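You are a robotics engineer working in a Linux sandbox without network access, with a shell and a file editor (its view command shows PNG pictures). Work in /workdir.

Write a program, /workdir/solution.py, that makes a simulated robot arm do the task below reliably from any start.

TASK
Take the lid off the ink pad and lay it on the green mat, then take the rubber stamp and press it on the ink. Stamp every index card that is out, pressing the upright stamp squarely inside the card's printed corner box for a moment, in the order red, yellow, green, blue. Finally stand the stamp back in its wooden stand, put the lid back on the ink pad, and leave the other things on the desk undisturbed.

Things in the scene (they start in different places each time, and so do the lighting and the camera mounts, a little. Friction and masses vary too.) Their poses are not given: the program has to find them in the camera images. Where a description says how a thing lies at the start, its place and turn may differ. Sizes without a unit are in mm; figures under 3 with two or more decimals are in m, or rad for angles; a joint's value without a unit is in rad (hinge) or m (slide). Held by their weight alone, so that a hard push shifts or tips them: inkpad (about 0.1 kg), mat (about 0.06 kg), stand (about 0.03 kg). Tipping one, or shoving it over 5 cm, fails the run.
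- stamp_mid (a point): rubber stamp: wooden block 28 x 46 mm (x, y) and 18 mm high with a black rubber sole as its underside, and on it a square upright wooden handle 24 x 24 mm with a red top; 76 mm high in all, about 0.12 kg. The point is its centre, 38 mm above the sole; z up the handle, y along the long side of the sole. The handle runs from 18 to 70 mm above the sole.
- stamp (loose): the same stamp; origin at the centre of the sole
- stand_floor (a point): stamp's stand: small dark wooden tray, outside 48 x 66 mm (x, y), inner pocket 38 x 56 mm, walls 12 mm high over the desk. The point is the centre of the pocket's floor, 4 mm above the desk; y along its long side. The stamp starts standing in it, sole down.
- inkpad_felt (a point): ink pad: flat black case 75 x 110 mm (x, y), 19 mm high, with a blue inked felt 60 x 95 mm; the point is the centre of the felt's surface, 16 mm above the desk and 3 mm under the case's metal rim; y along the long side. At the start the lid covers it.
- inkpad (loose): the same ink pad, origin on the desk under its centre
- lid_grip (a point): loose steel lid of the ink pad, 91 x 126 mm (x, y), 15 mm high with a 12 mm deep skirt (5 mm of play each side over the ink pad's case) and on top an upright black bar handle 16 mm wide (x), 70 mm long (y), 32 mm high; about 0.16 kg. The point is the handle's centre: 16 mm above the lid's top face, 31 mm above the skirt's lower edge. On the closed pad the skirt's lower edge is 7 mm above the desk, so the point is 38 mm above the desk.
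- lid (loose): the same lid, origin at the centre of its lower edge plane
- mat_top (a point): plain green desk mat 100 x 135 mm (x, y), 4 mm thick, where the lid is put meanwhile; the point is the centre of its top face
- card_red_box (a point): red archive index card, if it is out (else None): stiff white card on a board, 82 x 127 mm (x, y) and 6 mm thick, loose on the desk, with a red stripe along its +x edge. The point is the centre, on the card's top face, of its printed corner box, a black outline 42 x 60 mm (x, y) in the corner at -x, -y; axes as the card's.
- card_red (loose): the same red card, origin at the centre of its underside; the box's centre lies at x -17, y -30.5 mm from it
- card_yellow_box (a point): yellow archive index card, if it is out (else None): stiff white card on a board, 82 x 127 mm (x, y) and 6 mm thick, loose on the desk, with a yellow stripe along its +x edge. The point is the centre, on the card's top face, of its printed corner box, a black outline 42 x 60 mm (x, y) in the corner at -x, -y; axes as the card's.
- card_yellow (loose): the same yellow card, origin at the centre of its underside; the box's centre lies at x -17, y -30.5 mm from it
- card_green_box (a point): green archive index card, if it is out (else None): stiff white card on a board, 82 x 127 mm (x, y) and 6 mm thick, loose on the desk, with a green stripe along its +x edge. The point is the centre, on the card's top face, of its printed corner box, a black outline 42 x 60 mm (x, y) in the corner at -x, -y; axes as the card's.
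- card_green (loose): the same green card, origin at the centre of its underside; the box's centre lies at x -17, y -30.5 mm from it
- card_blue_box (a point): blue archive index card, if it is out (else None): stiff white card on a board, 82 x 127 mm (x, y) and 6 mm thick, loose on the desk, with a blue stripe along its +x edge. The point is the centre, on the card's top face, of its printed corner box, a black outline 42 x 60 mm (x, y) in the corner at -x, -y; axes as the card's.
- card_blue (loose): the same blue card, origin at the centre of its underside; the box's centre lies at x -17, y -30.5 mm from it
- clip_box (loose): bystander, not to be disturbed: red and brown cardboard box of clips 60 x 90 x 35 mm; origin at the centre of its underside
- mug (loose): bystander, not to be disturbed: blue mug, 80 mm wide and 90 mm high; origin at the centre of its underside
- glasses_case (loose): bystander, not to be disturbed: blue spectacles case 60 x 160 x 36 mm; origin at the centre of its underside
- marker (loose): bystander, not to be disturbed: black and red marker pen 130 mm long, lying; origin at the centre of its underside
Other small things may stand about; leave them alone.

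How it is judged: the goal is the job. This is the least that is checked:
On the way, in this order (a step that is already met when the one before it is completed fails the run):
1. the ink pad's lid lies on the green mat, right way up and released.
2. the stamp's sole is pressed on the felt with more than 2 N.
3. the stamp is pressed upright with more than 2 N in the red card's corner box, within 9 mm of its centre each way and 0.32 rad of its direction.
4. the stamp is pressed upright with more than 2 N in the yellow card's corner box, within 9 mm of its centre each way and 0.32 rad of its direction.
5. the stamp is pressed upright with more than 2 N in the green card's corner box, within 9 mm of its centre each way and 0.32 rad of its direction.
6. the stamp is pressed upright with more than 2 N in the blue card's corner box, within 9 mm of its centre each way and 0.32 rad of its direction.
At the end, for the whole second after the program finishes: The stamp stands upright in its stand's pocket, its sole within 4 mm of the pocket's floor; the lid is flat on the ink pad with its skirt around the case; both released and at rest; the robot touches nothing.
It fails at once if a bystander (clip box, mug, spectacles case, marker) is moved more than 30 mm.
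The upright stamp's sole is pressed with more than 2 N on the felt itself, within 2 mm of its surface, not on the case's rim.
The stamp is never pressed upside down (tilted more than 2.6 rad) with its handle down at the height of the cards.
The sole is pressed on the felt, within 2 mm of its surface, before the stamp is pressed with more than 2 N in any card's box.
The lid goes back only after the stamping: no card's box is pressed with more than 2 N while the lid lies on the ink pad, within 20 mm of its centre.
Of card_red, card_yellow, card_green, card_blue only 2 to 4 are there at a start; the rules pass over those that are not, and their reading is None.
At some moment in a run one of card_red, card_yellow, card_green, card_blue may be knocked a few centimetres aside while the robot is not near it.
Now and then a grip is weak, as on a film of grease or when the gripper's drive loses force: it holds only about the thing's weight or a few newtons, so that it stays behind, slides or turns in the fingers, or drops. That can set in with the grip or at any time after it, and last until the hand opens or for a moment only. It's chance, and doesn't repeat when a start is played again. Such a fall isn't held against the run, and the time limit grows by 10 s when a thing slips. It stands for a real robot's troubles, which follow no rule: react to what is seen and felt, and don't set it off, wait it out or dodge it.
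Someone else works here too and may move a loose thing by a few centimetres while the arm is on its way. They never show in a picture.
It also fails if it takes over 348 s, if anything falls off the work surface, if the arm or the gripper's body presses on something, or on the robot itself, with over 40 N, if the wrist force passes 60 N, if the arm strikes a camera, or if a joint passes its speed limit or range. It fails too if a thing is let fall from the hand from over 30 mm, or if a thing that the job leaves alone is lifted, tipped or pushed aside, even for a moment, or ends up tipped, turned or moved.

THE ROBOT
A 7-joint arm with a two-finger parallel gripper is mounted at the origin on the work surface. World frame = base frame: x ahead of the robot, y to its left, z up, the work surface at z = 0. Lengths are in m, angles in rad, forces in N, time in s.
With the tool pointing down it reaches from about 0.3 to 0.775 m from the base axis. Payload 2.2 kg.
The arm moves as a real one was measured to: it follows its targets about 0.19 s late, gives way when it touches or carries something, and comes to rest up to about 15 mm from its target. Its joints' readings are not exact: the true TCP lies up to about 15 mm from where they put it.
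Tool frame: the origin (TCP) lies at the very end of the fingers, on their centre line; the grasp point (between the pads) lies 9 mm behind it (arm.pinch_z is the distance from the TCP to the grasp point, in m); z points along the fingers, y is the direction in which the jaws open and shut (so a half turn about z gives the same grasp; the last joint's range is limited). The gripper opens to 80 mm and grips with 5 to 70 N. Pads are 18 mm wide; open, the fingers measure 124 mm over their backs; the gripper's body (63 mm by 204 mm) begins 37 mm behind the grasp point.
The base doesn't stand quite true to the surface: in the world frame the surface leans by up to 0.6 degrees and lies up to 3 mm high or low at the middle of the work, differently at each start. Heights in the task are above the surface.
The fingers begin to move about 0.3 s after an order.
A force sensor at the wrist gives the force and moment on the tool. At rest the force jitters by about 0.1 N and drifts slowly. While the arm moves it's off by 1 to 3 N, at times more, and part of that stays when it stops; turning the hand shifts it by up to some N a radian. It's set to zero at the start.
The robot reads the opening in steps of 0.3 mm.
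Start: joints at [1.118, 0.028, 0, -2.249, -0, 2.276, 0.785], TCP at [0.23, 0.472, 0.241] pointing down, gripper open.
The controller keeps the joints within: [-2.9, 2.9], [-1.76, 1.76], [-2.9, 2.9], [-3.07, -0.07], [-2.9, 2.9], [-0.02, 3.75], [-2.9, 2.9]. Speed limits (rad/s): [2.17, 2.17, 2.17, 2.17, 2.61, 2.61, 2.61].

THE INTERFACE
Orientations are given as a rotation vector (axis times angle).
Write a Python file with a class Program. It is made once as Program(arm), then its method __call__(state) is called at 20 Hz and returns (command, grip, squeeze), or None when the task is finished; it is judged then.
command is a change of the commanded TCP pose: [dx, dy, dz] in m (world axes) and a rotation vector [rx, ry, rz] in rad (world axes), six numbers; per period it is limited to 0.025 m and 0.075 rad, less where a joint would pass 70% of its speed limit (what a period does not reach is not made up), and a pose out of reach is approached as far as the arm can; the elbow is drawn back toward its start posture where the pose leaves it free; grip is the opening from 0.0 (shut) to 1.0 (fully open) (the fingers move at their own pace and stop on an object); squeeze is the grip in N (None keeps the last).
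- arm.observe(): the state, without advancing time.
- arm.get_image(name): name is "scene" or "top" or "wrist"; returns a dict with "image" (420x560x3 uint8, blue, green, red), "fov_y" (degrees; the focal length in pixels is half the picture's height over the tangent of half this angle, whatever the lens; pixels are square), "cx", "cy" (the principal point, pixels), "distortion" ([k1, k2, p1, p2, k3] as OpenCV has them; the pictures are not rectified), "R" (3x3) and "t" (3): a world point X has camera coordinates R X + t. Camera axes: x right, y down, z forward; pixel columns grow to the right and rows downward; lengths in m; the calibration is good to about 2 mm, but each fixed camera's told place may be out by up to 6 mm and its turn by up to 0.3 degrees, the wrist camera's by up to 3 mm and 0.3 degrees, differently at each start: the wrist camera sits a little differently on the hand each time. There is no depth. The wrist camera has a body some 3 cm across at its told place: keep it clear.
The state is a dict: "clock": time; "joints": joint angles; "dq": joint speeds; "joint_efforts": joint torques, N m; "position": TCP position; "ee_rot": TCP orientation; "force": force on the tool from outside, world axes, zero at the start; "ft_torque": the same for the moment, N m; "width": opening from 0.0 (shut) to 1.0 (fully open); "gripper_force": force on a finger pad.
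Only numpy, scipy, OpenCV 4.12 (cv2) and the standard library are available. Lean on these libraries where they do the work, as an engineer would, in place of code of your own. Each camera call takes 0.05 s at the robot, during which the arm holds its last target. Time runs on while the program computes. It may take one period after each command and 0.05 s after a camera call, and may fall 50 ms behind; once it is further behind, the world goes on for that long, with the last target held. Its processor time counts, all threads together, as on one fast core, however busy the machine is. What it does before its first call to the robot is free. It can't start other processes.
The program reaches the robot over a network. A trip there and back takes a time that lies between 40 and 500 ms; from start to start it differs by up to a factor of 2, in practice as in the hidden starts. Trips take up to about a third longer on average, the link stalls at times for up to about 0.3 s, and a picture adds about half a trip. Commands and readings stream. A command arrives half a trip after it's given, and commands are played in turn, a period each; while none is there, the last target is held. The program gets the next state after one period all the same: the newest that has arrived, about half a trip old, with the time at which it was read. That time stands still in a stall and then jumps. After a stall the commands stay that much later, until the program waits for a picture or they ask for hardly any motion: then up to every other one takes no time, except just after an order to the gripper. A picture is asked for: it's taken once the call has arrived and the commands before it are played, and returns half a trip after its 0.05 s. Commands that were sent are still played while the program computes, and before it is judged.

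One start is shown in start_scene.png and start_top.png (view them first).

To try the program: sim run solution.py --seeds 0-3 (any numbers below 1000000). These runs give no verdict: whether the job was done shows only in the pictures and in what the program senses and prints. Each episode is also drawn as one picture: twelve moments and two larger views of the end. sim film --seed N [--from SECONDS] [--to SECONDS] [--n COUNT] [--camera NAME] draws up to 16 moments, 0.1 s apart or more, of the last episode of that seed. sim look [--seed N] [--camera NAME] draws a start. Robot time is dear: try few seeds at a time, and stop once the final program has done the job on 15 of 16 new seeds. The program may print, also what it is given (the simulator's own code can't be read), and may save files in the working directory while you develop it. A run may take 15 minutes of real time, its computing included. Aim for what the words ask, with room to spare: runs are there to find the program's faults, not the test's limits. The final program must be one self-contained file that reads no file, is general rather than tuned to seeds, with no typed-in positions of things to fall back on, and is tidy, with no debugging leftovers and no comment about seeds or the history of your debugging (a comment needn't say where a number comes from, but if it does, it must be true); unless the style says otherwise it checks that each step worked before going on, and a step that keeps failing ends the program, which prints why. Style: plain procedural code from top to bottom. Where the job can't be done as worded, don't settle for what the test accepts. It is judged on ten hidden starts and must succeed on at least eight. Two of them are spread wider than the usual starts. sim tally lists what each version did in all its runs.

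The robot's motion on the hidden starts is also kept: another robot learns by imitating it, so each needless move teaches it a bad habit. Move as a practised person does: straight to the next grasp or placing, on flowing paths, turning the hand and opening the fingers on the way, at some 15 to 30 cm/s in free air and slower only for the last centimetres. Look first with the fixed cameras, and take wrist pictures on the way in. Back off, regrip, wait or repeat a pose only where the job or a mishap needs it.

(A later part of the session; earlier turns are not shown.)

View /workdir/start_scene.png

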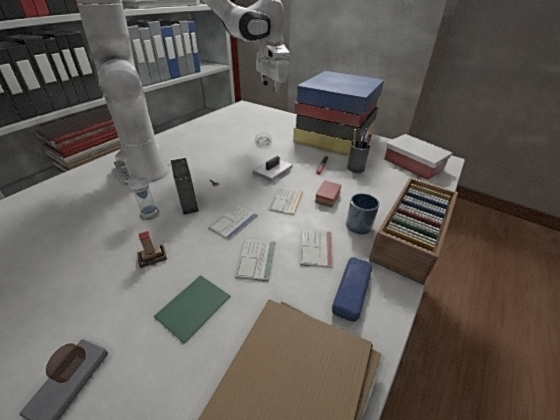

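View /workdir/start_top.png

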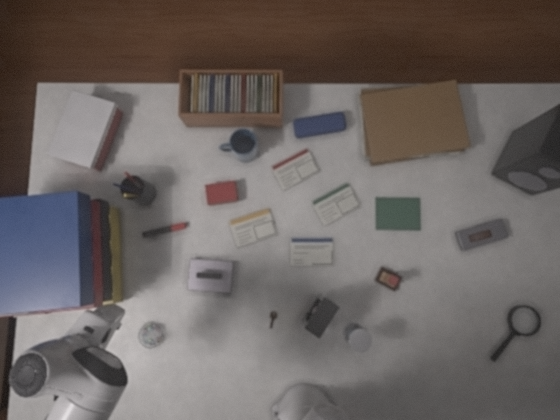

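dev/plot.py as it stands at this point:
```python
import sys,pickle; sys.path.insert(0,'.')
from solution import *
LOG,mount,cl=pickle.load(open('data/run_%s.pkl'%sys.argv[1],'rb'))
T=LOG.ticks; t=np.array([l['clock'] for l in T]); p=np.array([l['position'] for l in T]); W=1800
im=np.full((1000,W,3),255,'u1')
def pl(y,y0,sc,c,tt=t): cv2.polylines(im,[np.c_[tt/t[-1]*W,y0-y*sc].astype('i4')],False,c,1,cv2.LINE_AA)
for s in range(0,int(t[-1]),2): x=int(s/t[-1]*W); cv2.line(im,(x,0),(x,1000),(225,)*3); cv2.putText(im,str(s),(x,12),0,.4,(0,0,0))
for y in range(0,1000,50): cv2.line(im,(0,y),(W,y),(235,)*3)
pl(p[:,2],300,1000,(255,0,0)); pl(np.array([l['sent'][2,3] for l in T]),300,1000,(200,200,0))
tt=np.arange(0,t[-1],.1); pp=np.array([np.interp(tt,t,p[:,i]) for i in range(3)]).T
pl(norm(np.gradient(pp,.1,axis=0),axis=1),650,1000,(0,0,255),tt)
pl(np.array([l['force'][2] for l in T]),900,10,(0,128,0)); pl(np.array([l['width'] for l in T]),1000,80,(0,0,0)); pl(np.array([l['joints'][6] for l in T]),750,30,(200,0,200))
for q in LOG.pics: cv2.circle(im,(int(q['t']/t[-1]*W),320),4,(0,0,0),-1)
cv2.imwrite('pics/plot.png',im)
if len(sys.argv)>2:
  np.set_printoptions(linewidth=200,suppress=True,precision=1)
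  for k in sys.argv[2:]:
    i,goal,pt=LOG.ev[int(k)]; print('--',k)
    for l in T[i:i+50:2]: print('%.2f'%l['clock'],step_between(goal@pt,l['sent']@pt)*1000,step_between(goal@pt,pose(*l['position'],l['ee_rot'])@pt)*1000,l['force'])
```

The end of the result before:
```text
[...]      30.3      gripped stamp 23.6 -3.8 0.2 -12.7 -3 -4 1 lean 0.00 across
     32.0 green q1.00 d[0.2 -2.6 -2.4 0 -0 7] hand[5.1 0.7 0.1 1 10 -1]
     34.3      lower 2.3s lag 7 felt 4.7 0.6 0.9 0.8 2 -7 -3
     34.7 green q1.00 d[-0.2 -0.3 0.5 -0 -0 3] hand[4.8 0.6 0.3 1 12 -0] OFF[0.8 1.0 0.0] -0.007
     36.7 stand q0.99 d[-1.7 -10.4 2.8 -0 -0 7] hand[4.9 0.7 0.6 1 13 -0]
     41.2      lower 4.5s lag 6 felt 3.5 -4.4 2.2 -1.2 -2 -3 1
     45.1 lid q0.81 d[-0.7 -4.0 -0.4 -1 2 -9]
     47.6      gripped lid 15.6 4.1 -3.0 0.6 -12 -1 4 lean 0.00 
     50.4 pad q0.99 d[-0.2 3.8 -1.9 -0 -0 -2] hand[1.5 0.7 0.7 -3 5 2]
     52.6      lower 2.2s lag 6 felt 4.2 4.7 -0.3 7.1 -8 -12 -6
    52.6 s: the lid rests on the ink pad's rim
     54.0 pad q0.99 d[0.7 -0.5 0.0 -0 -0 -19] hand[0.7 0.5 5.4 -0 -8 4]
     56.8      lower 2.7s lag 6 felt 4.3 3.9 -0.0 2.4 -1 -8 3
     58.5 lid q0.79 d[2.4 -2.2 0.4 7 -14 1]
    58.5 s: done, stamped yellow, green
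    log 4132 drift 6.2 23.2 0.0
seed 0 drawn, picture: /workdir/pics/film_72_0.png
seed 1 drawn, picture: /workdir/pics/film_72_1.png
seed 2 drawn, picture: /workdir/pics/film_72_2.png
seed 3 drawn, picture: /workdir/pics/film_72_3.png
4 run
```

```bash
cd /workdir; sed -i 's/T\[i:i+50:2\]/T[i:i+60:2]/' dev/plot.py; python3 dev/plot.py 4947 0 2;  python3 dev/plot.py 7151 5
```

```text
-- 0
3.08 [ -5.   11.   50.7   1.1   0.4 -15.7] [-30.3  13.   79.2  -4.1 -12.8 -44.5] [0.9 0.5 0.3]
3.66 [ -5.5   9.2  45.8   0.9   0.3 -10.9] [ -0.1   7.8  52.2  -4.1 -10.5 -21.2] [-0.5  0.  -0.3]
3.73 [-5.   5.9 41.2  0.5  0.2 -4.6] [  0.1   8.1  52.5  -3.7 -11.  -21. ] [-0.3  0.2 -0.4]
3.84 [-4.3  3.  37.6  0.1  0.1  0.7] [  0.2   8.1  52.6  -3.6 -11.2 -21. ] [-0.5 -0.1 -0.4]
3.96 [-4.2  2.  34.9 -0.  -0.   3.4] [  0.    8.3  52.5  -3.5 -11.  -20.8] [-0.2 -0.1  0. ]
4.04 [-4.3  1.6 32.8 -0.  -0.   4.6] [ -0.8   8.5  51.2  -4.1  -8.8 -19.7] [-0.1  0.6  0.8]
4.15 [-3.4  1.3 31.2 -0.  -0.   5.9] [ -3.6   6.5  44.9  -8.3   0.2 -15.9] [-0.4  0.3  0.2]
4.24 [-1.7  1.3 30.  -0.  -0.   7. ] [ -5.6   3.2  37.7 -11.2   6.6 -11.9] [-0.3 -0.2  0.3]
4.33 [-0.1  1.8 29.1 -0.  -0.   7.7] [ -6.5   0.   31.6 -12.7  10.9  -9.1] [-0.8 -0.  -0.7]
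4.46 [ 1.1  2.8 28.3 -0.  -0.   8.4] [ -7.1  -2.9  25.4 -12.7  15.1  -6.7] [-0.1 -0.  -0.5]
4.56 [ 2.   3.6 27.8 -0.  -0.   8.8] [ -6.9  -2.9  23.7 -10.3  14.6  -5.2] [-0.2  0.2 -0.5]
4.66 [ 2.4  3.7 27.4 -0.  -0.   9.1] [-5.4 -1.7 24.5 -5.3  9.5 -3.7] [-0.6 -0.2 -0.1]
4.76 [ 2.4  3.1 26.  -0.  -0.   9.3] [-3.4 -0.2 26.4 -1.   5.8 -2.8] [-0.4 -0.1 -0.2]
4.85 [ 2.2  2.4 21.4 -0.  -0.   9.6] [-1.7  1.1 28.1  2.7  2.9 -2.6] [-0.2 -0.3 -0.1]
4.95 [ 2.1  1.9 16.4 -0.  -0.  10.1] [-0.8  2.1 28.4  5.1  2.  -2.6] [-0.2  0.3 -0.1]
5.03 [ 2.1  1.4 11.4 -0.  -0.  10.4] [-0.7  2.5 27.6  5.7  2.9 -2.2] [-0.4  0.1 -0.2]
5.16 [ 2.4  1.1  6.4 -0.  -0.  10.4] [-0.8  2.4 25.7  4.8  5.1 -1.2] [-1.  -0.1 -0.3]
5.26 [ 2.7  1.   1.4 -0.  -0.  10.4] [-1.   1.7 23.7  3.3  7.5 -1.1] [-0.3 -0.2  0.4]
5.36 [ 2.8  1.1 -1.1 -0.  -0.  10.5] [-1.   0.7 20.5  2.5  8.3 -1.3] [-0.4  0.3  0.5]
5.46 [ 2.8  1.1 -1.1 -0.  -0.  10.5] [-0.6  0.1 16.   3.1  6.5 -1.5] [-0.7 -0.3  0.1]
5.56 [ 2.8  1.1 -1.1 -0.  -0.  10.5] [ 0.1 -0.1 11.2  4.3  3.7 -1.3] [-0.3  0.   0.2]
5.62 [ 2.8  1.1 -1.1 -0.  -0.  10.5] [ 0.7 -0.   8.6  5.1  2.1 -1.1] [-0.7  0.3  0.1]
5.76 [ 2.8  1.1 -1.1 -0.  -0.  10.5] [ 2.   0.5  2.9  6.2 -0.1 -0.3] [-0.2 -0.1 -0.2]
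5.86 [ 2.8  1.1 -1.1 -0.  -0.  10.5] [ 2.6  0.8  0.4  6.3 -0.4  0.5] [-0.2  0.3 -0.3]
5.95 [ 2.8  1.1 -1.1 -0.  -0.  10.5] [ 3.1  1.1 -0.2  6.5 -0.7  1.2] [-0.   0.  -0.2]
6.04 [ 2.8  1.1 -1.1 -0.  -0.  10.5] [ 3.6  1.4  0.   7.  -1.4  1.9] [-0.2  0.1  0. ]
6.13 [ 2.8  1.1 -1.1 -0.  -0.  10.5] [ 4.   1.6  0.4  7.5 -2.1  2.6] [-0.4  0.2 -0.2]
6.25 [ 2.8  1.1 -1.1 -0.  -0.  10.5] [ 4.1  1.7  0.5  7.9 -2.3  3.3] [-0.3  0.4  0. ]
6.37 [ 2.8  1.1 -1.1 -0.  -0.  10.5] [ 4.   2.   0.5  8.4 -2.4  4.5] [-1.  -0.5  3.2]
6.46 [ 2.8  1.1  2.  -0.  -0.  10.5] [ 4.3  2.1  0.6  8.5 -2.9  5.2] [-0.7  0.1  0.3]
-- 2
14.36 [  6.3   2.8  63.6   0.9   0.  112.7] [-14.3  20.2  66.6 -18.2   6.8  65.6] [-1.5 -2.4 -0. ]
14.96 [ 6.5  2.8 58.6  0.8  0.  95.2] [  1.8   1.1  60.6  -8.4   4.9 109.4] [-1.6 -1.4 -0. ]
15.04 [ 5.6  2.3 51.1  0.5  0.  65.6] [  1.9   1.   60.7  -8.5   4.8 109.5] [-1.7 -1.7 -0.2]
15.12 [ 4.4  1.7 45.2  0.3  0.  34.4] [  1.9   1.   60.8  -8.5   4.8 109.5] [-1.6 -1.7 -0.1]
15.25 [ 3.7  1.4 40.7  0.1  0.  11. ] [  2.1   1.2  60.6  -8.3   4.9 109.7] [-1.6 -1.5  0.3]
15.34 [ 3.6  1.3 37.2 -0.  -0.   0.5] [  2.1   1.3  59.5  -7.2   5.6 103.8] [-1.7 -1.8  0.2]
15.45 [ 3.9  1.  34.6  0.  -0.  -0.4] [ 1.1  1.8 54.5 -4.3 10.  80.4] [-1.2 -1.1  0.8]
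15.55 [ 4.3  0.6 32.6 -0.  -0.  -0.4] [-0.1  2.1 46.2 -2.2 14.6 53.3] [-1.7 -2.1 -0.2]
15.65 [ 4.8  0.1 31.  -0.  -0.  -0.1] [-1.3  2.3 37.2 -1.2 18.6 29.6] [-1.  -2.  -0.7]
15.75 [ 5.3 -0.3 26.8  0.  -0.4  0.1] [-2.2  2.4 30.3 -1.3 21.4 15.2] [-1.2 -1.6 -0.6]
15.85 [ 5.7 -0.6 21.8  0.  -0.7  0.2] [-2.1  2.2 26.6 -2.5 20.5  7.9] [-1.9 -1.2 -0.4]
15.93 [ 5.7 -0.7 16.8 -0.  -0.4 -0.2] [-1.3  1.7 26.1 -4.2 16.2  5.4] [-1.6 -1.  -0.4]
16.05 [ 4.9 -0.6 11.8 -0.  -0.2 -1.1] [ 1.   0.6 27.7 -6.4  8.4  4.6] [-1.8 -1.6 -0.1]
16.11 [ 4.2 -0.4  6.8  0.  -0.1 -1.9] [ 2.1  0.2 28.6 -6.8  5.   4.2] [-1.7 -1.4  0.2]
16.25 [ 3.1 -0.2  1.8 -0.  -0.1 -2.2] [ 4.  -0.6 27.6 -6.1 -1.1  3.1] [-1.5 -1.6  0.4]
16.35 [ 2.7 -0.1 -0.7  0.  -0.  -2.3] [ 4.3 -0.8 23.6 -5.1 -2.6  2.5] [-1.7 -1.7  0.4]
16.40 [ 2.7 -0.1 -0.7  0.  -0.  -2.3] [ 4.1 -0.7 20.8 -4.4 -2.3  2.2] [-2.1 -1.8  0.3]
16.52 [ 2.7 -0.1 -0.7  0.  -0.  -2.3] [ 2.2 -0.3 12.  -1.5  3.1  1.5] [-1.6 -1.1  0.4]
16.65 [ 2.7 -0.1 -0.7  0.  -0.  -2.3] [-0.6  0.4  1.6  2.1 11.4  0.9] [-1.7 -1.4  0. ]
16.74 [ 2.7 -0.1 -0.7  0.  -0.  -2.3] [-2.3  0.9 -5.5  4.3 16.1  0.5] [-1.7 -1.3 -0.5]
16.85 [ 2.7 -0.1 -0.7  0.  -0.  -2.3] [ -3.6   1.3 -10.4   6.4  19.6   0.1] [-1.6 -1.3 -0.3]
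16.94 [ 2.7 -0.1 -0.7  0.  -0.  -2.3] [ -4.    1.6 -11.5   7.7  20.5  -0.1] [-1.7 -1.6 -0.3]
17.02 [ 2.7 -0.1 -0.7  0.  -0.  -2.3] [ -3.9   1.7 -11.5   8.4  20.   -0.2] [-1.6 -1.6 -0.1]
17.12 [ 2.7 -0.1 -0.7  0.  -0.  -2.3] [ -3.8   1.8 -11.6   9.3  19.6  -0.5] [-1.5 -1.6  0.2]
17.24 [ 2.7 -0.1 -0.7  0.  -0.  -2.3] [ -3.8   1.9 -11.6  10.2  19.3  -0.7] [-1.3 -1.7  0.4]
17.33 [ 2.7 -0.1  0.2  0.  -0.  -2.3] [ -3.7   1.7 -11.5  10.6  18.5  -1.1] [-1.7 -1.7  0.7]
17.45 [ 2.7 -0.1  7.4  0.  -0.  -2.3] [ -3.7   1.7 -11.5  11.3  18.2  -1.5] [-1.9 -1.6  1.5]
17.55 [ 2.   4.8 20.2  0.   0.1 -3.4] [ -3.7   1.7 -11.5  12.   17.9  -1.8] [-1.9 -1.6  1.8]
17.64 [ 0.1 18.9 35.3  0.1  0.6 -6.6] [ -3.7   1.7 -11.5  12.5  17.7  -2.1] [-2.2 -1.7  2.3]
17.75 [ -2.8  40.5  48.7   0.2   1.4 -11.6] [ -3.6   1.7 -11.4  13.1  17.3  -2.4] [-1.8 -1.8 -0.7]
-- 5
27.78 [ -8.9   2.4  56.1   0.5  -1.2 -22.3] [-19.9  20.4  55.5  -6.5   3.1  10. ] [-1.3 -0.9 -1.4]
28.35 [ -5.7   3.8  51.1   0.4  -0.9 -17.3] [-12.6  -3.9  57.   -4.2  -0.8 -22.3] [-0.6  0.1 -1.5]
28.44 [-1.9  4.4 42.4  0.2 -0.5 -9.9] [-12.7  -3.8  57.   -4.2  -0.7 -22.1] [-0.5 -0.1 -1.5]
28.56 [ 1.3  4.5 34.8  0.1 -0.1 -3.6] [-12.6  -3.7  57.   -4.1  -0.8 -21.9] [-0.7 -0.5 -1.6]
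28.66 [ 2.5  4.4 29.   0.   0.  -1.7] [-11.6  -2.3  56.9  -3.7  -2.  -19.6] [-1.1 -0.4 -1.3]
28.76 [ 2.3  3.9 24.6  0.   0.  -2.5] [ -8.3   0.4  54.7  -3.4  -5.2 -15.2] [-1.   0.1 -0.7]
28.85 [ 1.9  3.  21.1 -0.   0.  -2.9] [ -4.4   2.4  49.5  -4.1  -7.4 -10.6] [-0.9  0.2 -1.1]
28.96 [ 1.5  2.1 18.5 -0.   0.  -2.8] [-0.8  3.2 41.1 -6.3 -6.5 -5.7] [-0.6 -0.  -1.3]
29.05 [ 1.1  1.7 16.5 -0.   0.  -2.6] [ 1.4  3.  34.1 -8.  -5.  -3.3] [-0.2  0.4 -1.9]
29.17 [ 0.5  1.7 14.2 -0.  -0.  -2.1] [ 1.9  2.  26.1 -9.5 -1.7 -2.7] [-0.7  0.5 -1.5]
29.27 [ 0.7  2.  11.2  0.  -0.  -1.4] [  0.2   0.7  19.7 -10.7   4.   -3. ] [-1.2  0.2 -1.5]
29.37 [ 1.6  2.4  8.2 -0.   0.  -0.7] [ -1.6  -0.4  15.3 -11.5   9.6  -3.5] [-1.   0.5 -1.5]
29.47 [2.8 2.8 5.2 0.  0.  0.1] [ -3.4  -1.4  11.2 -12.1  15.7  -4.1] [-0.9  0.2 -1.6]
29.57 [ 4.   3.2  2.2 -0.   0.   0.9] [ -4.9  -1.7   7.4 -12.2  19.4  -4.4] [-0.7  0.  -1.5]
29.67 [ 4.7  3.4 -0.8 -0.  -0.   1.4] [ -4.7  -1.4   5.1 -11.3  17.5  -4. ] [-0.6  0.1 -1.7]
29.77 [ 4.7  3.4 -3.8 -0.  -0.   1.4] [-3.  -0.4  4.  -9.3 10.7 -3.2] [-1.5  0.1 -1.7]
29.86 [ 4.7  3.4 -5.6 -0.  -0.   1.4] [-0.5  0.6  3.7 -7.4  5.1 -2.5] [-0.7  0.2 -1.2]
29.98 [ 4.7  3.4 -6.3 -0.  -0.   1.4] [ 2.8  1.8  2.9 -5.7  0.5 -2. ] [-0.9  0.3 -1.3]
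30.07 [ 4.7  3.4 -7.  -0.  -0.   1.4] [ 4.6  2.2  1.2 -4.8 -1.3 -2. ] [-0.9  0.1 -1.1]
30.18 [ 4.7  3.4 -7.7 -0.  -0.   1.4] [ 6.2  2.5  0.4 -3.7 -3.6 -2.4] [-2.3  0.4  2.5]
30.23 [ 4.7  3.4 -7.1 -0.  -0.   1.4] [ 6.3  2.5  0.3 -3.2 -3.5 -2.7] [-3.2 -0.1  4.1]
30.76 [ 4.7  3.4  0.2 -0.  -0.   1.4] [ 6.3  2.5  0.3 -0.1 -3.  -4.7] [-3.4 -0.3  6.4]
30.86 [ 4.2  3.3 13.3 -0.  -0.1  1.4] [ 6.3  2.5  0.3 -0.  -3.  -4.7] [-3.5 -0.2  6.6]
30.95 [ 0.9  2.7 28.8 -0.1 -1.2  1.1] [ 6.4  2.5  0.3 -0.  -3.  -4.7] [-3.6 -0.3  5.9]
31.06 [-4.1  1.9 42.5 -0.2 -2.6  0.7] [ 6.5  2.5  0.4  0.1 -3.3 -4.7] [-2.6 -0.4  2. ]
31.16 [-8.4  1.2 51.4 -0.2 -3.9  0.4] [ 6.4  2.6  1.   0.1 -2.9 -4.7] [-1.1  0.2 -2.2]
31.25 [-10.    0.9  54.5  -0.3  -4.4   0.2] [ 5.9  2.7  3.4  0.   0.6 -4. ] [-0.8  0.3 -2.2]
31.34 [-10.    0.9  54.5  -0.3  -4.4   0.2] [ 4.7  2.9  9.6 -0.4  6.  -1.2] [-1.   0.  -2.3]
31.45 [-10.    0.9  54.5  -0.3  -4.4   0.2] [ 2.2  3.1 22.3  0.2  8.9  2.9] [-1.2 -0.1 -1.4]
31.95 [-7.9  0.5 51.5 -0.3 -3.9 -1.4] [-12.2   1.6  49.6   2.2   6.3   6.9] [-1.1  0.3 -1.7]
```

```bash
cd /workdir && cat dev/c_motion.py dev/d_task.py
```

```bash
cd /workdir && cat dev/a_vision.py dev/b_survey.py
```

```bash
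cd /workdir && cat dev/log_wrap.py dev/plot.py dev/show.py dev/fr.py; sim tally; ls data | head -100
```

```text


# -------------------------------------------------------------------- motion

PERIOD = 0.05
TRAVEL_SPEED = 0.29
TURN_SPEED = 1.25
SQUEEZE = 45.0
OPEN_GAP = 56.0                                # mm
HANDLE_WIDTH = {"lid": 16.0, "stamp": 24.0}    # mm
DOWN = pose(turn=(np.pi, 0.0, 0.0))

# The arm's links (modified Denavit-Hartenberg a, d, alpha), joint ranges, and the angle by which
# friction keeps each joint behind its target.
LINKS = [(0, 0.333, 0), (0, 0, -90), (0, 0.316, 90), (0.0825, 0, 90), (-0.0825, 0.384, -90), (0, 0, 90), (0.088, 0, 90)]
LINK_POSES = [pose(x=a, turn=(np.radians(alpha), 0, 0)) @ pose(z=d) for a, d, alpha in LINKS]
FLANGE_TO_TOOL = level_pose(z=0.2192, yaw=-np.pi / 4)
JOINT_LOW = np.array([-2.9, -1.76, -2.9, -3.07, -2.9, -0.02, -2.9])
JOINT_HIGH = np.array([2.9, 1.76, 2.9, -0.07, 2.9, 3.75, 2.9])
STICTION = np.array([0.002, 0.013, 0.002, 0.013, 0.010, 0.018, 0.012])

robot = SimpleNamespace()    # the arm: its readings, what it was told and what it holds
desk = SimpleNamespace()     # the things: where each was last seen, and the clutter's heights


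class Setback(Exception):
    """A step did not work and may be tried again."""


class GiveUp(Exception):
    """The job cannot be finished."""


def tool_pose():
    return pose(*robot.state["position"], robot.state["ee_rot"])


def gap():
    """The opening between the fingers in mm."""
    return robot.state["width"] * 80


def kinematics(joints):
    """The tool's pose and Jacobian."""
    T, frames = np.eye(4), []
    for link, angle in zip(LINK_POSES, joints):
        T = T @ link @ level_pose(yaw=angle)
        frames.append(T)
    T, frames = T @ FLANGE_TO_TOOL, np.array(frames)
    axes = frames[:, :3, 2]
    return T, np.vstack([np.cross(axes, T[:3, 3] - frames[:, :3, 3]).T, axes.T])


def joint_step(jacobian, step):
    return jacobian.T @ np.linalg.solve(jacobian @ jacobian.T + 1e-3 * np.eye(6), step)


def record(target):
    """Keep a period's target, and the pose at which an arm without friction would be by then."""
    robot.sent.append(target)
    robot.expected.append(moved(robot.expected[-1], 0.28 * step_between(robot.expected[-1], target)))


def tick(target):
    """Spend one period on going to the tool pose `target`, each joint leading by its stiction."""
    _, jacobian = kinematics(robot.state["joints"])
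    motion = joint_step(jacobian, step_between(robot.sent[-1], target))
    robot.heading = np.clip(robot.heading + motion / 0.0025, -1, 1)
    robot.lead += 0.35 * (robot.heading * STICTION - robot.lead)
    step = step_between(robot.commanded, moved(target, jacobian @ robot.lead))
    step /= max(1, norm(step[:3]) / 0.024, norm(step[3:]) / 0.074)
    robot.commanded = moved(robot.commanded, step)
    record(target)
    yield step, robot.gap_order / 80, SQUEEZE
    if robot.held and gap() < HANDLE_WIDTH[robot.held] / 2:
        name, robot.held = robot.held, None
        desk.things[name] = level_pose(*tool_pose()[:2, 3], desk.offset[2])
        desk.dropped = name
        yield from brake()
        raise Setback(f"the {name} slipped out of the fingers")


def hold(seconds):
    for _ in range(round(seconds / PERIOD)):
        yield from tick(robot.sent[-1])


def brake():
    step = step_between(robot.sent[-2], robot.sent[-1])
    for share in (0.8, 0.6, 0.4, 0.2):
        yield from tick(moved(robot.sent[-1], step * share))


def ramp(periods):
    """Shares of a move done after each period: speeding up, steady, slowing down."""
    middle = np.arange(periods) + 0.5
    speed = np.sin(np.minimum(middle / 9, 1) * np.pi / 2) * np.sin(np.minimum((periods - middle) / 11, 1) * np.pi / 2)
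    return np.cumsum(speed) / speed.sum()


def periods_for(seconds):
    """How many periods a ramp needs for a move that takes `seconds` at full speed."""
    return int(max(seconds + 0.36, 1.2 * np.sqrt(seconds)) / PERIOD) + 1


def measure_lag():
    """While moving fast, note by how many periods the readings trail the expected pose."""
    recent = np.array([T[:3, 3] for T in robot.expected[-30:]])[::-1]
    lag = norm(recent - robot.state["position"], axis=1).argmin()
    if 0 < lag < 29 and norm(recent[lag] - recent[lag + 1]) > 0.15 * PERIOD:
        robot.lags.append(lag)


def lag_periods():
    return int(np.median(robot.lags[-30:]))


def underside(size, z, at=(0, 0)):
    """Points spread over a horizontal rectangle given in mm."""
    xs, ys = (np.linspace(-s / 2, s / 2, int(s / 15) + 2) + c for s, c in zip(size, at))
    return np.array([(x, y, z) for x in xs for y in ys]) * MM


BODY_POINTS = np.vstack([underside((63, 204), -46), underside((30, 30), -76, at=(81, 10)),
                         underside((30, 30), -108, at=(81, 10)), underside((63, 204), -110), underside((90, 90), -130)])
FINGER_POINTS = underside((18, OPEN_GAP + 30), 0)
LOAD_POINTS = {"lid": underside((91, 126), 0), "stamp": np.vstack([underside((28, 46), 0), underside((24, 24), 76)])}


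def obstacle_heights(margin, ignore=()):
    """The height of whatever is within `margin` of each of the desk's cells."""
    heights = np.roll(desk.clutter, np.round(desk.offset[:2] / CELL).astype(int), (0, 1))
    for name, T in desk.things.items():
        if name not in ignore and name != robot.held:
            for part in MODELS[name]:
                corners = apply(T, part.centre + CORNERS * part.half)
                outline_cells = cv2.convexHull(cells_of(corners)[:, ::-1].astype(np.int32))
                patch = cv2.fillConvexPoly(np.zeros_like(heights), outline_cells, corners[:, 2].max() - desk.offset[2])
                heights = np.maximum(heights, patch)
    width = 2 * round(margin / CELL) + 1
    return cv2.dilate(heights, cv2.getStructuringElement(cv2.MORPH_ELLIPSE, (width, width))) + desk.offset[2]


def clearance(heights, T, points):
    """By how much the given points of a tool at T clear the obstacles."""
    world = apply(T, points)
    rows, columns = cells_of(world).T
    return np.min(world[:, 2] - heights[rows, columns])


def path_to(start, goal, turn, shares):
    """Tool poses on the straight way from `start` to `goal`, turning by `turn` about the vertical."""
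    rest = step_between(start, spun(goal, -turn))
    return [spun(moved(start, s * rest), s * turn) for s in shares]


def turn_to(goal):
    """The turn about the vertical that leads to `goal`, and by how much it strains the joints' ranges."""
    start = tool_pose()
    shortest = wrap(jaw_heading(goal) - jaw_heading(start))
    options = []
    for turn in (shortest, shortest - 2 * np.pi * np.sign(shortest)):
        joints, strain = robot.state["joints"].copy(), 0.0
        for T in path_to(start, goal, turn, np.r_[np.linspace(0, 1, 4 + int(2 * abs(turn)))[1:], 1, 1]):
            now, jacobian = kinematics(joints)
            joints += joint_step(jacobian, step_between(now, T))
            strain = max(strain, np.max(np.maximum(joints - JOINT_HIGH, JOINT_LOW - joints)) + 0.3)
        options.append((strain + 10 * norm(step_between(kinematics(joints)[0], goal)[:3]), turn))
        if strain == 0:
            break
    strain, turn = min(options, key=lambda option: 50 * option[0] + abs(option[1]))
    return turn - wrap(jaw_heading(robot.sent[-1]) - jaw_heading(start)), strain


def climb(start, top, needed, leaving, longest):
    """Heights that rise from `start` to `top` and stay above `needed` once the hand is `leaving`.

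    The move across has to wait for as many periods as the result is longer than `needed`.
    """
    quickest = periods_for((top - start) / 0.22)
    plans = [(length, 0) for length in range(longest, quickest, -3)] + [(quickest, w) for w in range(quickest + 1)]
    for length, wait in plans:
        heights = np.r_[start + (top - start) * ramp(length), np.full(len(needed) + wait, top)]
        if np.all((heights[wait:wait + len(needed)] >= needed - 1e-6) | ~leaving):
            break
    return heights[:max(len(needed) + wait, length)]


def travel(goal):
    """One flowing move to the tool pose `goal`, no higher over the things on the way than needed."""
    start = robot.sent[-1]
    turn, _ = turn_to(goal)
    swing = np.arctan2(goal[1, 3], goal[0, 3]) - np.arctan2(start[1, 3], start[0, 3])
    rest = step_between(start, spun(goal, -turn))
    distance, turning = norm(rest[:2]), max(abs(turn), abs(turn - swing)) + 1.5 * norm(rest[3:])
    shares = ramp(periods_for(max(distance / TRAVEL_SPEED, turning / TURN_SPEED)))
    middle = start[:2, 3] + rest[:2] / 2
    bow = middle / norm(middle) * np.clip(0.43 - norm(middle), 0, 0.2 * distance)    # keeps clear of the base
    path = [pose(*(4 * s * (1 - s) * bow)) @ T for s, T in zip(shares, path_to(start, goal, turn, shares))]

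    load = apply(robot.in_hand, LOAD_POINTS[robot.held]) if robot.held else FINGER_POINTS
    points, heights = np.vstack([BODY_POINTS, load]), obstacle_heights(18 * MM)
    needed = np.array([T[2, 3] - clearance(heights, T, points) + 18 * MM for T in path])
    first, last = start[2, 3], max(goal[2, 3], min(needed[-1], goal[2, 3] + 20 * MM))
    top = max(needed.max(), first, last)
    swept = shares * (distance + 0.1 * turning)
    longest = len(path) if top == max(first, last) else len(path) // 2
    rise = climb(first, top, needed, swept > 2 * MM, longest)
    fall = climb(last, top, needed[::-1], (swept < swept[-1] - 2 * MM)[::-1], longest)[::-1]
    before, after = len(rise) - len(path), len(fall) - len(path)
    path = [start] * before + path + [path[-1]] * after
    rise, fall = np.r_[rise, np.full(after, top)], np.r_[np.full(before, top), fall]
    for T, z in zip(path, rise + fall - top):
        yield from tick(raised(T, z - T[2, 3]))
        measure_lag()


def lower(goal, point, gate, tolerance, push=0.0):
    """Bring the tool down onto `goal`, making up for what the joints' friction holds back.

    The frame `point` (given in the tool's frame) goes below the height `gate` over its goal only
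    once it is within `tolerance` of its line.  With `push`, it goes on until that force is felt.
    Returns the force felt.
    """
    goal, to_tool, lag = goal @ point, inv(point), lag_periods()
    away = step_between(goal, robot.sent[-1] @ point)
    height, away[2] = away[2], 0.0
    shares = ramp(periods_for(max(norm(away[:2]) / 0.15, norm(away[3:]) / 0.8)))
    trim, forces = np.zeros(6), []
    speed, felt, clock, lined_up, waited = 0.0, 0.0, None, False, 0
    for count in itertools.count():
        now = tool_pose() @ point
        error = step_between(goal, now)
        if error[2] > gate or len(forces) < 3:
            forces.append(robot.state["force"][2])
        before, felt = felt, robot.state["force"][2] - np.median(forces[-15:])
        if min(before, felt) > (push if push and error[2] < gate else 6.0) or height <= (-35 * MM if push else 0.0):
            return felt

        # The sag behind the expected pose is trusted along those axes where little is moving.
        expected = robot.expected[-1 - lag] @ point
        sag = step_between(expected, now)
        sag[3:5] -= np.clip(sag[3:5], -0.02, 0.02)
        unrest = step_between(robot.expected[-5 - lag] @ point, expected) / ([4 * MM] * 3 + [0.03] * 3)
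        if robot.state["clock"] != clock and height > 0 and felt < 2.0:
            trim += 0.25 / (1 + unrest ** 2) * (-sag - trim) * (1, 1, not lined_up and waited > lag, 1, 1, 1)
        clock = robot.state["clock"]

        waited += height < gate + 3 * MM
        allowed = tolerance * (1 + waited / 50)
        lined_up |= count >= len(shares) + lag and norm(error[:2]) < allowed and abs(error[5]) < 15 * allowed
        if waited > 100 and not lined_up:
            raise Setback("the arm does not come into line")

        if not lined_up:
            wanted = min(0.1, 2.5 * (height - gate))
        elif height > -push * MM:
            wanted = max(2.5 * (height - gate), 0.03 if push else 0.05)
        else:
            wanted = 0.007
        speed = min(max(wanted, 0.0), 0.1, speed + 0.02)
        height -= speed * PERIOD
        step = away * (1 - shares[min(count, len(shares) - 1)]) + trim
        yield from tick(moved(raised(goal, height), step) @ to_tool)


def close_on(name):
    robot.gap_order = 0.0
    widths = []
    while len(widths) < 50:
        yield from tick(robot.sent[-1])
        widths.append(gap())
        if len(widths) > 3 and widths[-1] < OPEN_GAP - 8 and widths[-2] - widths[-1] < 0.5 and robot.state["gripper_force"] > 1.0:
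            break
        if gap() < HANDLE_WIDTH[name] / 2:
            break
    if abs(gap() - HANDLE_WIDTH[name]) > 4:
        yield from let_go()
        raise Setback(f"the fingers missed the {name}'s handle")


def let_go():
    robot.held, robot.gap_order, before = None, OPEN_GAP, gap()
    for _ in range(50):
        yield from tick(robot.sent[-1])
        if gap() > min(before + 3, OPEN_GAP - 3):
            return
    raise GiveUp("the fingers do not open")


# --------------------------------------------------------------- wrist looks

FLAT = np.array([0.01, 0.01, 0.006, 0.002, 0.002, 0.1])    # slack of a thing that lies level
TUMBLED = np.array([0.01, 0.01, 0.008, 0.1, 0.1, 0.1])


def wrist_view():
    """A wrist picture, with the tool's pose at that moment and what hides the desk in it."""
    asked = robot.state["clock"]
    view = make_view(robot.arm.get_image("wrist"))
    robot.state = robot.arm.observe()
    for _ in range(round((robot.state["clock"] - asked) / PERIOD) + 2):
        record(robot.sent[-1])
    view.tool = view.pose @ inv(robot.camera_mount)
    view.blockers = [(view.tool, hand_parts(gap()))]
    if robot.held:
        check_grip(view)
        view.blockers.append((view.tool @ robot.in_hand, MODELS[robot.held]))
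    return view


def squared(in_hand):
    """A load's pose in the hand as the jaws allow it: it can only slide and swing between them."""
    nominal = inv(robot.grasp)
    step = step_between(nominal, in_hand) * (1, 0, 1, 0, 1, 0)
    step[1] = np.median(robot.jaw_centres) if robot.jaw_centres else 0.0
    return moved(nominal, step)


def check_grip(view):
    """Measure how the load sits between the fingers."""
    parts, pinch = MODELS[robot.held], view.tool @ pose(z=-robot.arm.pinch_z)
    start = view.tool @ squared(robot.in_hand)
    covered = cover_mask(view, [(view.tool, hand_parts(gap())[:1])])
    twist = 0.015 if robot.held == "lid" else 0.005
    if not robot.jaw_centres:
        start = search([view], parts, [start], np.arange(-4, 5)[:, None] * MM * view.tool[:3, 1], covered)[0][1]

    def best_of(starts, slide, swing, spans):
        slack = np.array([slide, 0.0005 if robot.jaw_centres else 0.002, slide, 0.004, swing, twist])
        return max((refine(view, parts, T, pinch, slack, spans) for T in starts), key=lambda fit: fit[1])

    nudged = [pose(*(view.tool[:3, 0] * x * MM)) @ start for x in (0, -2, 2)]
    T, quality = best_of(nudged, 0.0015, 0.008, (5, 3))
    if quality < 0.8:
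        starts = [pinch @ pose(turn=(0, swing, 0)) @ inv(pinch) @ start for swing in np.arange(-0.6, 0.61, 0.06)]
        found = search([view], parts, starts, disc(24 * MM, 1.5 * MM)[:, [0, 2, 1]] @ view.tool[:3, :3].T, covered)
        slipped, better = best_of([T for _, T in found[:4]], 0.003, 0.04, (7, 5, 3))
        if better > quality + 0.08:
            T, quality = slipped, better
    if quality > 0.45:
        robot.in_hand = inv(view.tool) @ T
        if robot.held == "lid":
            robot.jaw_centres.append(step_between(inv(robot.grasp), robot.in_hand)[1])


def best_fit(view, parts, starts, reach, slack, keep=2):
    """Search the desk around the start poses, then in height, then refine; returns pose and quality."""
    covered, eye = cover_mask(view, view.blockers), view.pose[:3, 3]
    found = search([view], parts, starts, disc(reach, max(3 * MM, reach / 22)), covered)
    fits = []
    for _, T in found[:keep]:
        sight = (eye - T[:3, 3]) / (eye - T[:3, 3])[2]
        levels = [pose(*(sight * z * MM)) @ T for z in (-12, -6, 0, 6, 12)]
        for _, T in search([view], parts, levels, disc(8 * MM, 2 * MM), covered)[:2]:
            fits.append(refine(view, parts, T, pose(*T[:3, 3]), slack))
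    return max(fits, key=lambda fit: fit[1])


def spot(view, name, reach, turn):
    """The thing's pose in a wrist picture, within `reach` and `turn` of where it was last seen, or None."""
    guesses = [desk.things[name]]
    if name in TINT and turn > 1:
        guesses.append(guesses[0] @ level_pose(x=70 * MM, yaw=np.pi))
    starts = [spun(T, yaw) for T in guesses for yaw in np.arange(-turn, turn + 0.01, 0.09)]
    T, quality = best_fit(view, MODELS[name], starts, reach, FLAT)
    in_sight = np.bincount(outline(view, MODELS[name], T, 4 * MM, view.blockers).axis, minlength=2)[:2]
    return T if quality > 0.55 and in_sight.min() >= 6 else None


def note(name, T):
    """Remember a thing's pose, and learn by how much the fixed cameras and the arm disagree."""
    desk.things[name] = T
    if name in desk.unvisited:
        desk.offsets.append(np.clip(T[:3, 3] - desk.unvisited.pop(name)[:3, 3], -15 * MM, 15 * MM))
        desk.offset = np.median(desk.offsets, axis=0)
        desk.things.update({other: pose(*desk.offset) @ P for other, P in desk.unvisited.items()})


def outward(T):
    """The rotation from the arm's radial and tangential directions at T to the world's axes."""
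    return level_pose(yaw=np.arctan2(T[1, 3], T[0, 3]))[:3, :3]


def go_and_look(name, tool, height, back=0.0):
    """Travel to `height` over the pose `tool` in the thing's frame and find the thing from there.

    The hand does not point quite as the joints' readings say, so a thing seems to drift sideways as
    the hand comes down; the drift seen at earlier presses is allowed for.
    """
    for further, higher, reach, turn in ((0, 0, 0.06, 0.45), (0.03, 0.05, 0.09, 0.63), (0.04, 0.12, 0.16, 1.62)):
        yield from travel(raised(desk.things[name] @ tool, height + higher) @ pose(x=-back - further))
        yield from hold(0.2)
        view = wrist_view()
        T = spot(view, name, reach, turn)
        if T is not None:
            robot.drop = view.tool[2, 3] - (T @ tool)[2, 3]
            note(name, pose(*(outward(T) @ np.mean(robot.drifts, axis=0) * robot.drop)) @ T)
            return desk.things[name]
    raise Setback(f"the wrist camera does not show the {name}")


def find_dropped(name):
    """Find a thing that has fallen, whichever way it lies."""
    parts, rests = MODELS[name], [(np.eye(4), np.pi)]
    if name == "stamp":
        parts = [parts[0], box((24, 24), (18, 70), PALE_WOOD, rounding=2.5), *parts[2:]]
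        rests += [(pose(-38 * MM, 0, 14 * MM, (0, 1.6, 0)), 2 * np.pi),
                  (pose(-38 * MM, 0, 23 * MM, (0, 1.75, 0)) @ level_pose(yaw=np.pi / 2), 2 * np.pi)]
    x, y = desk.things[name][:2, 3]
    starts = [level_pose(x, y, desk.offset[2] + 4 * MM, yaw) @ rest
              for rest, circle in rests for yaw in np.arange(0, circle, 0.13)]
    robot.gap_order = 80.0
    for height, reach in ((0.14, 0.1), (0.25, 0.19)):
        hover = level_pose(x, y, desk.offset[2] + height, jaw_heading(robot.sent[-1]) + np.pi / 2) @ DOWN
        yield from travel(hover @ pose(x=-15 * MM))
        yield from hold(0.3)
        T, quality = best_fit(wrist_view(), parts, starts, reach, TUMBLED, keep=6)
        if quality > 0.55:
            desk.things[name] = T
            return
    raise Setback(f"the fallen {name} is not to be seen")


# --------------------------------------------------------------------- steps

GRASP_HEIGHT = {"lid": 37 * MM, "stamp": 55 * MM}    # of the pads' centre over the thing's origin


def grasp_pose(name, quarter_turns, lean):
    """The tool's pose in the thing's frame."""
    return (level_pose(z=GRASP_HEIGHT[name], yaw=quarter_turns * np.pi / 2) @ DOWN
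            @ pose(turn=(0, lean, 0)) @ pose(z=robot.arm.pinch_z))


def choose(options, ignore):
    """The index of the best (tool pose, cost) option, counting the turn, the joints' ranges and the room."""
    room = [obstacle_heights(margin, ignore) for margin in (0, 6 * MM, 12 * MM)]
    costs = np.array([cost + 120 * sum(np.clip(4 * MM - clearance(heights, tool, BODY_POINTS), 0, 15 * MM)
                                       for heights in room) for tool, cost in options])
    best, lowest = 0, np.inf
    for index in np.argsort(costs):
        if costs[index] < lowest:
            turn, strain = turn_to(options[index][0])
            if costs[index] + abs(turn) + 30 * strain < lowest:
                best, lowest = index, costs[index] + abs(turn) + 30 * strain
    return best


def grip(name, T, grasp):
    """Lower the open fingers onto the handle of the thing at T and close them."""
    goal = T @ grasp
    goal = raised(goal, max(desk.offset[2] + 3 * MM - apply(goal, FINGER_POINTS)[:, 2].min(), 0))
    felt = yield from lower(goal, np.eye(4), 26 * MM, 4 * MM)
    if felt > 6.0 and tool_pose()[2, 3] > goal[2, 3] + 10 * MM:
        raise Setback(f"the fingers struck something on the way to the {name}")
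    yield from close_on(name)
    robot.grasp = grasp
    robot.held, robot.in_hand, desk.dropped = name, squared(inv(tool_pose()) @ T), None


def release():
    desk.things[robot.held] = levelled(tool_pose() @ robot.in_hand)
    yield from let_go()


def take(name):
    """Go to the thing and grip it, as upright as the way it lies and the room around it allow."""
    fallen = desk.dropped == name
    if fallen:
        yield from find_dropped(name)
    robot.gap_order, T = OPEN_GAP, desk.things[name]
    leans = (0.0, -0.3, 0.3) if tilt_of(T) < 0.6 else (-1.15, -0.9, 0.9, 1.15)
    grasps = [grasp_pose(name, turns, lean) for turns in ((1, 3) if name == "lid" else range(4)) for lean in leans]
    grasps = [g for g in grasps if (T @ g)[2, 2] < -0.65]
    grasp = grasps[choose([(T @ g, 7 * tilt_of(g) + 15 * abs((T @ g)[2, 1])) for g in grasps], [name])]
    if fallen:
        yield from travel(raised(T @ grasp, 55 * MM))
    else:
        T = yield from go_and_look(name, grasp, 62 * MM)
    yield from grip(name, T, grasp)


def stand_up():
    """Stand a stamp that was gripped lying down on a free patch of desk nearby."""
    taken = obstacle_heights(45 * MM) > desk.offset[2] + 3 * MM
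    away = norm(DESK[..., :2] - tool_pose()[:2, 3], axis=-1) + 3 * np.maximum(np.abs(RADIUS - 0.54) - 0.08, 0) + taken
    spots = []
    for _ in range(4):
        spots.append(DESK.reshape(-1, 3)[away.argmin()])
        away += norm(DESK - spots[-1], axis=-1) < 0.08
    seats = [level_pose(x, y, desk.offset[2], yaw) for x, y, _ in spots for yaw in np.arange(12) * np.pi / 6]
    seat = seats[choose([(T @ inv(robot.in_hand), 4 * norm((T - tool_pose())[:2, 3])) for T in seats], [])]
    yield from travel(raised(seat @ inv(robot.in_hand), 35 * MM))
    yield from hold(0.2)
    wrist_view()
    felt = yield from lower(seat @ inv(robot.in_hand), robot.in_hand, 15 * MM, 6 * MM, 3.0)
    if felt < 3.0:
        raise Setback("the stamp did not reach the desk")
    yield from release()


def pick_up(name):
    if robot.held != name:
        yield from take(name)
    if tilt_of(robot.grasp) > 0.6:
        yield from stand_up()
        yield from take(name)


def put_down(target, seats, height, back, gate, tolerance, push):
    """Bring the load down on one of `seats`, poses in the target's frame, until `push` N is felt."""
    ways = [(seat @ level_pose(yaw=yaw), index > 0) for index, seat in enumerate(seats) for yaw in (0, np.pi)]
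    seat, _ = ways[choose([(desk.things[target] @ way @ inv(robot.in_hand), cost) for way, cost in ways], [target])]
    T = yield from go_and_look(target, seat @ inv(robot.in_hand), height, back)
    if abs(wrap(yaw_of(inv(T @ seat) @ tool_pose() @ robot.in_hand))) > np.pi / 2:
        seat = seat @ level_pose(yaw=np.pi)
    goal = T @ seat @ inv(robot.in_hand)
    if norm((goal - tool_pose())[:2, 3]) > 0.1:
        yield from travel(raised(goal, height))
    felt = yield from lower(goal, robot.in_hand, gate, tolerance, push)
    if felt < push:
        raise Setback(f"the {robot.held} met nothing on the {target}")
    return T @ seat


def height_over(seat):
    return (tool_pose() @ robot.in_hand)[2, 3] - seat[2, 3]


def lid_to_mat():
    yield from pick_up("lid")
    desk.things.setdefault("pad", raised(levelled(desk.things["lid"]), -REST_HEIGHT["lid"]))
    seats = [pose(x * MM, y * MM, 4 * MM) for x, y in ((0, 0), (-10, 0), (10, 0), (0, -10), (0, 10))]
    seat = yield from put_down("mat", seats, 55 * MM, 25 * MM, 10 * MM, 3 * MM, 3.0)
    if height_over(seat) > 10 * MM:
        raise Setback("the lid rests on something above the mat")
    yield from release()


def press(target, seat):
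    """Press the stamp on `seat`; a picture taken meanwhile shows whether it stands right."""
    yield from pick_up("stamp")
    yield from put_down(target, [seat], 55 * MM, 10 * MM, 10 * MM, 3 * MM, 4.5)
    view, aimed = wrist_view(), desk.things[target]
    T, quality = best_fit(view, MODELS[target], [aimed], 6 * MM, FLAT)
    if quality < 0.45:
        raise Setback(f"the {target} has moved from under the stamp")
    off = inv(T @ seat) @ view.tool @ robot.in_hand
    if np.abs(off[:2, 3]).max() > 6.5 * MM or abs(wrap(yaw_of(off), np.pi)) > 0.15 or tilt_of(off) > 0.12:
        raise Setback(f"the stamp did not stand squarely on the {target}")
    drift = outward(T).T @ ((T - aimed) @ seat)[:3, 3] * (1, 1, 0) / robot.drop + np.mean(robot.drifts, axis=0)
    robot.drifts.append(np.clip(drift, -0.06, 0.06))


def renew_grip():
    """If the stamp has slid in the fingers, grip it afresh while it stands on its sole."""
    if robot.held:
        slid = step_between(inv(robot.grasp) @ pose(z=GRASP_HEIGHT["stamp"]),
                            robot.in_hand @ pose(z=GRASP_HEIGHT["stamp"]))
        if norm(slid[:3]) > 8 * MM or norm(slid[3:]) > 0.12:
            print(f"{robot.state['clock']:.1f} s: the stamp has slid in the fingers")
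            yield from release()
            yield from hold(0.2)
            yield from grip("stamp", desk.things["stamp"], robot.grasp)


def stamp_to_stand():
    yield from pick_up("stamp")
    seat = yield from put_down("stand", [pose(z=REST_HEIGHT["stamp"])], 48 * MM, 15 * MM, 14 * MM, 1.5 * MM, 3.0)
    wrist_view()
    if height_over(seat) > 4.5 * MM:
        raise Setback("the stamp rests on the stand's wall")
    yield from release()


def lid_to_pad():
    yield from pick_up("lid")
    seat = yield from put_down("pad", [pose(z=REST_HEIGHT["lid"])], 48 * MM, 35 * MM, 18 * MM, 1.5 * MM, 3.0)
    if height_over(seat) > 6 * MM:
        raise Setback("the lid rests on the ink pad's rim")
    yield from release()
    yield from travel(raised(robot.sent[-1], 80 * MM))
    lid, quality = best_fit(wrist_view(), MODELS["lid"], [seat], 20 * MM, TUMBLED)
    off = inv(seat) @ lid
    if quality < 0.45 or np.abs(off[:2, 3]).max() > 9 * MM or off[2, 3] > 6 * MM or tilt_of(off) > 0.075:
        desk.dropped = "lid"
        raise Setback("the lid does not sit on the ink pad")


def survey():
    """Find the things and the clutter with the fixed cameras; returns the cards' colours in order."""
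    yield from hold(PERIOD)
    views = [make_view(robot.arm.get_image(name)) for name in ("top", "scene")]
    colours = plan_view(views[0], 5 * MM)
    cards = find_cards(views, colours)
    if len(cards) < 2:
        raise Setback("the fixed cameras show fewer than two cards")
    desk.things = dict(cards)
    for name, least, (score, T) in (("mat", 0.15, find_mat(views, colours)), ("lid", 0.35, find_lid(views)),
                                    ("stand", 0.4, find_stand(views))):
        if score < least:
            raise Setback(f"the fixed cameras do not show the {name}")
        desk.things[name] = T
    desk.things["stamp"] = raised(desk.things["stand"], REST_HEIGHT["stamp"])
    desk.clutter = clutter_heights(views, [(T, MODELS[name]) for name, T in desk.things.items()])
    desk.unvisited, desk.offsets, desk.offset, desk.dropped = dict(desk.things), [], np.zeros(3), None
    return [colour for colour in TINT if colour in cards]


def attempt(step, *arguments):
    for _ in range(5):
        try:
            return (yield from step(*arguments))
        except Setback as setback:
            print(f"{robot.state['clock']:.1f} s: {setback}")
    raise GiveUp("the same step has failed five times")


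def job():
    robot.commanded, robot.sent, robot.expected = tool_pose(), [tool_pose()] * 40, [tool_pose()] * 40
    robot.heading, robot.lead = np.zeros(7), np.zeros(7)
    robot.lags, robot.drifts, robot.jaw_centres = [6], [np.zeros(3)], []
    robot.held, robot.gap_order = None, 80.0
    robot.camera_mount = inv(tool_pose()) @ make_view(robot.arm.get_image("wrist")).pose
    cards = yield from attempt(survey)

    yield from attempt(lid_to_mat)
    yield from attempt(press, "pad", pose(z=16 * MM))
    for colour in cards:
        yield from attempt(renew_grip)
        yield from attempt(press, colour, pose(*np.array([*BOX_AT, 6]) * MM))
    yield from attempt(renew_grip)
    yield from attempt(stamp_to_stand)
    yield from attempt(lid_to_pad)
    print(f"{robot.state['clock']:.1f} s: done, stamped {', '.join(cards)}")


class Program:
    def __init__(self, arm):
        robot.arm = arm
        self.steps = job()

    def __call__(self, state):
        robot.state = state
        try:
            return next(self.steps, None)
        except GiveUp as reason:
            print(f"{state['clock']:.1f} s: giving up: {reason}")
            return None
```

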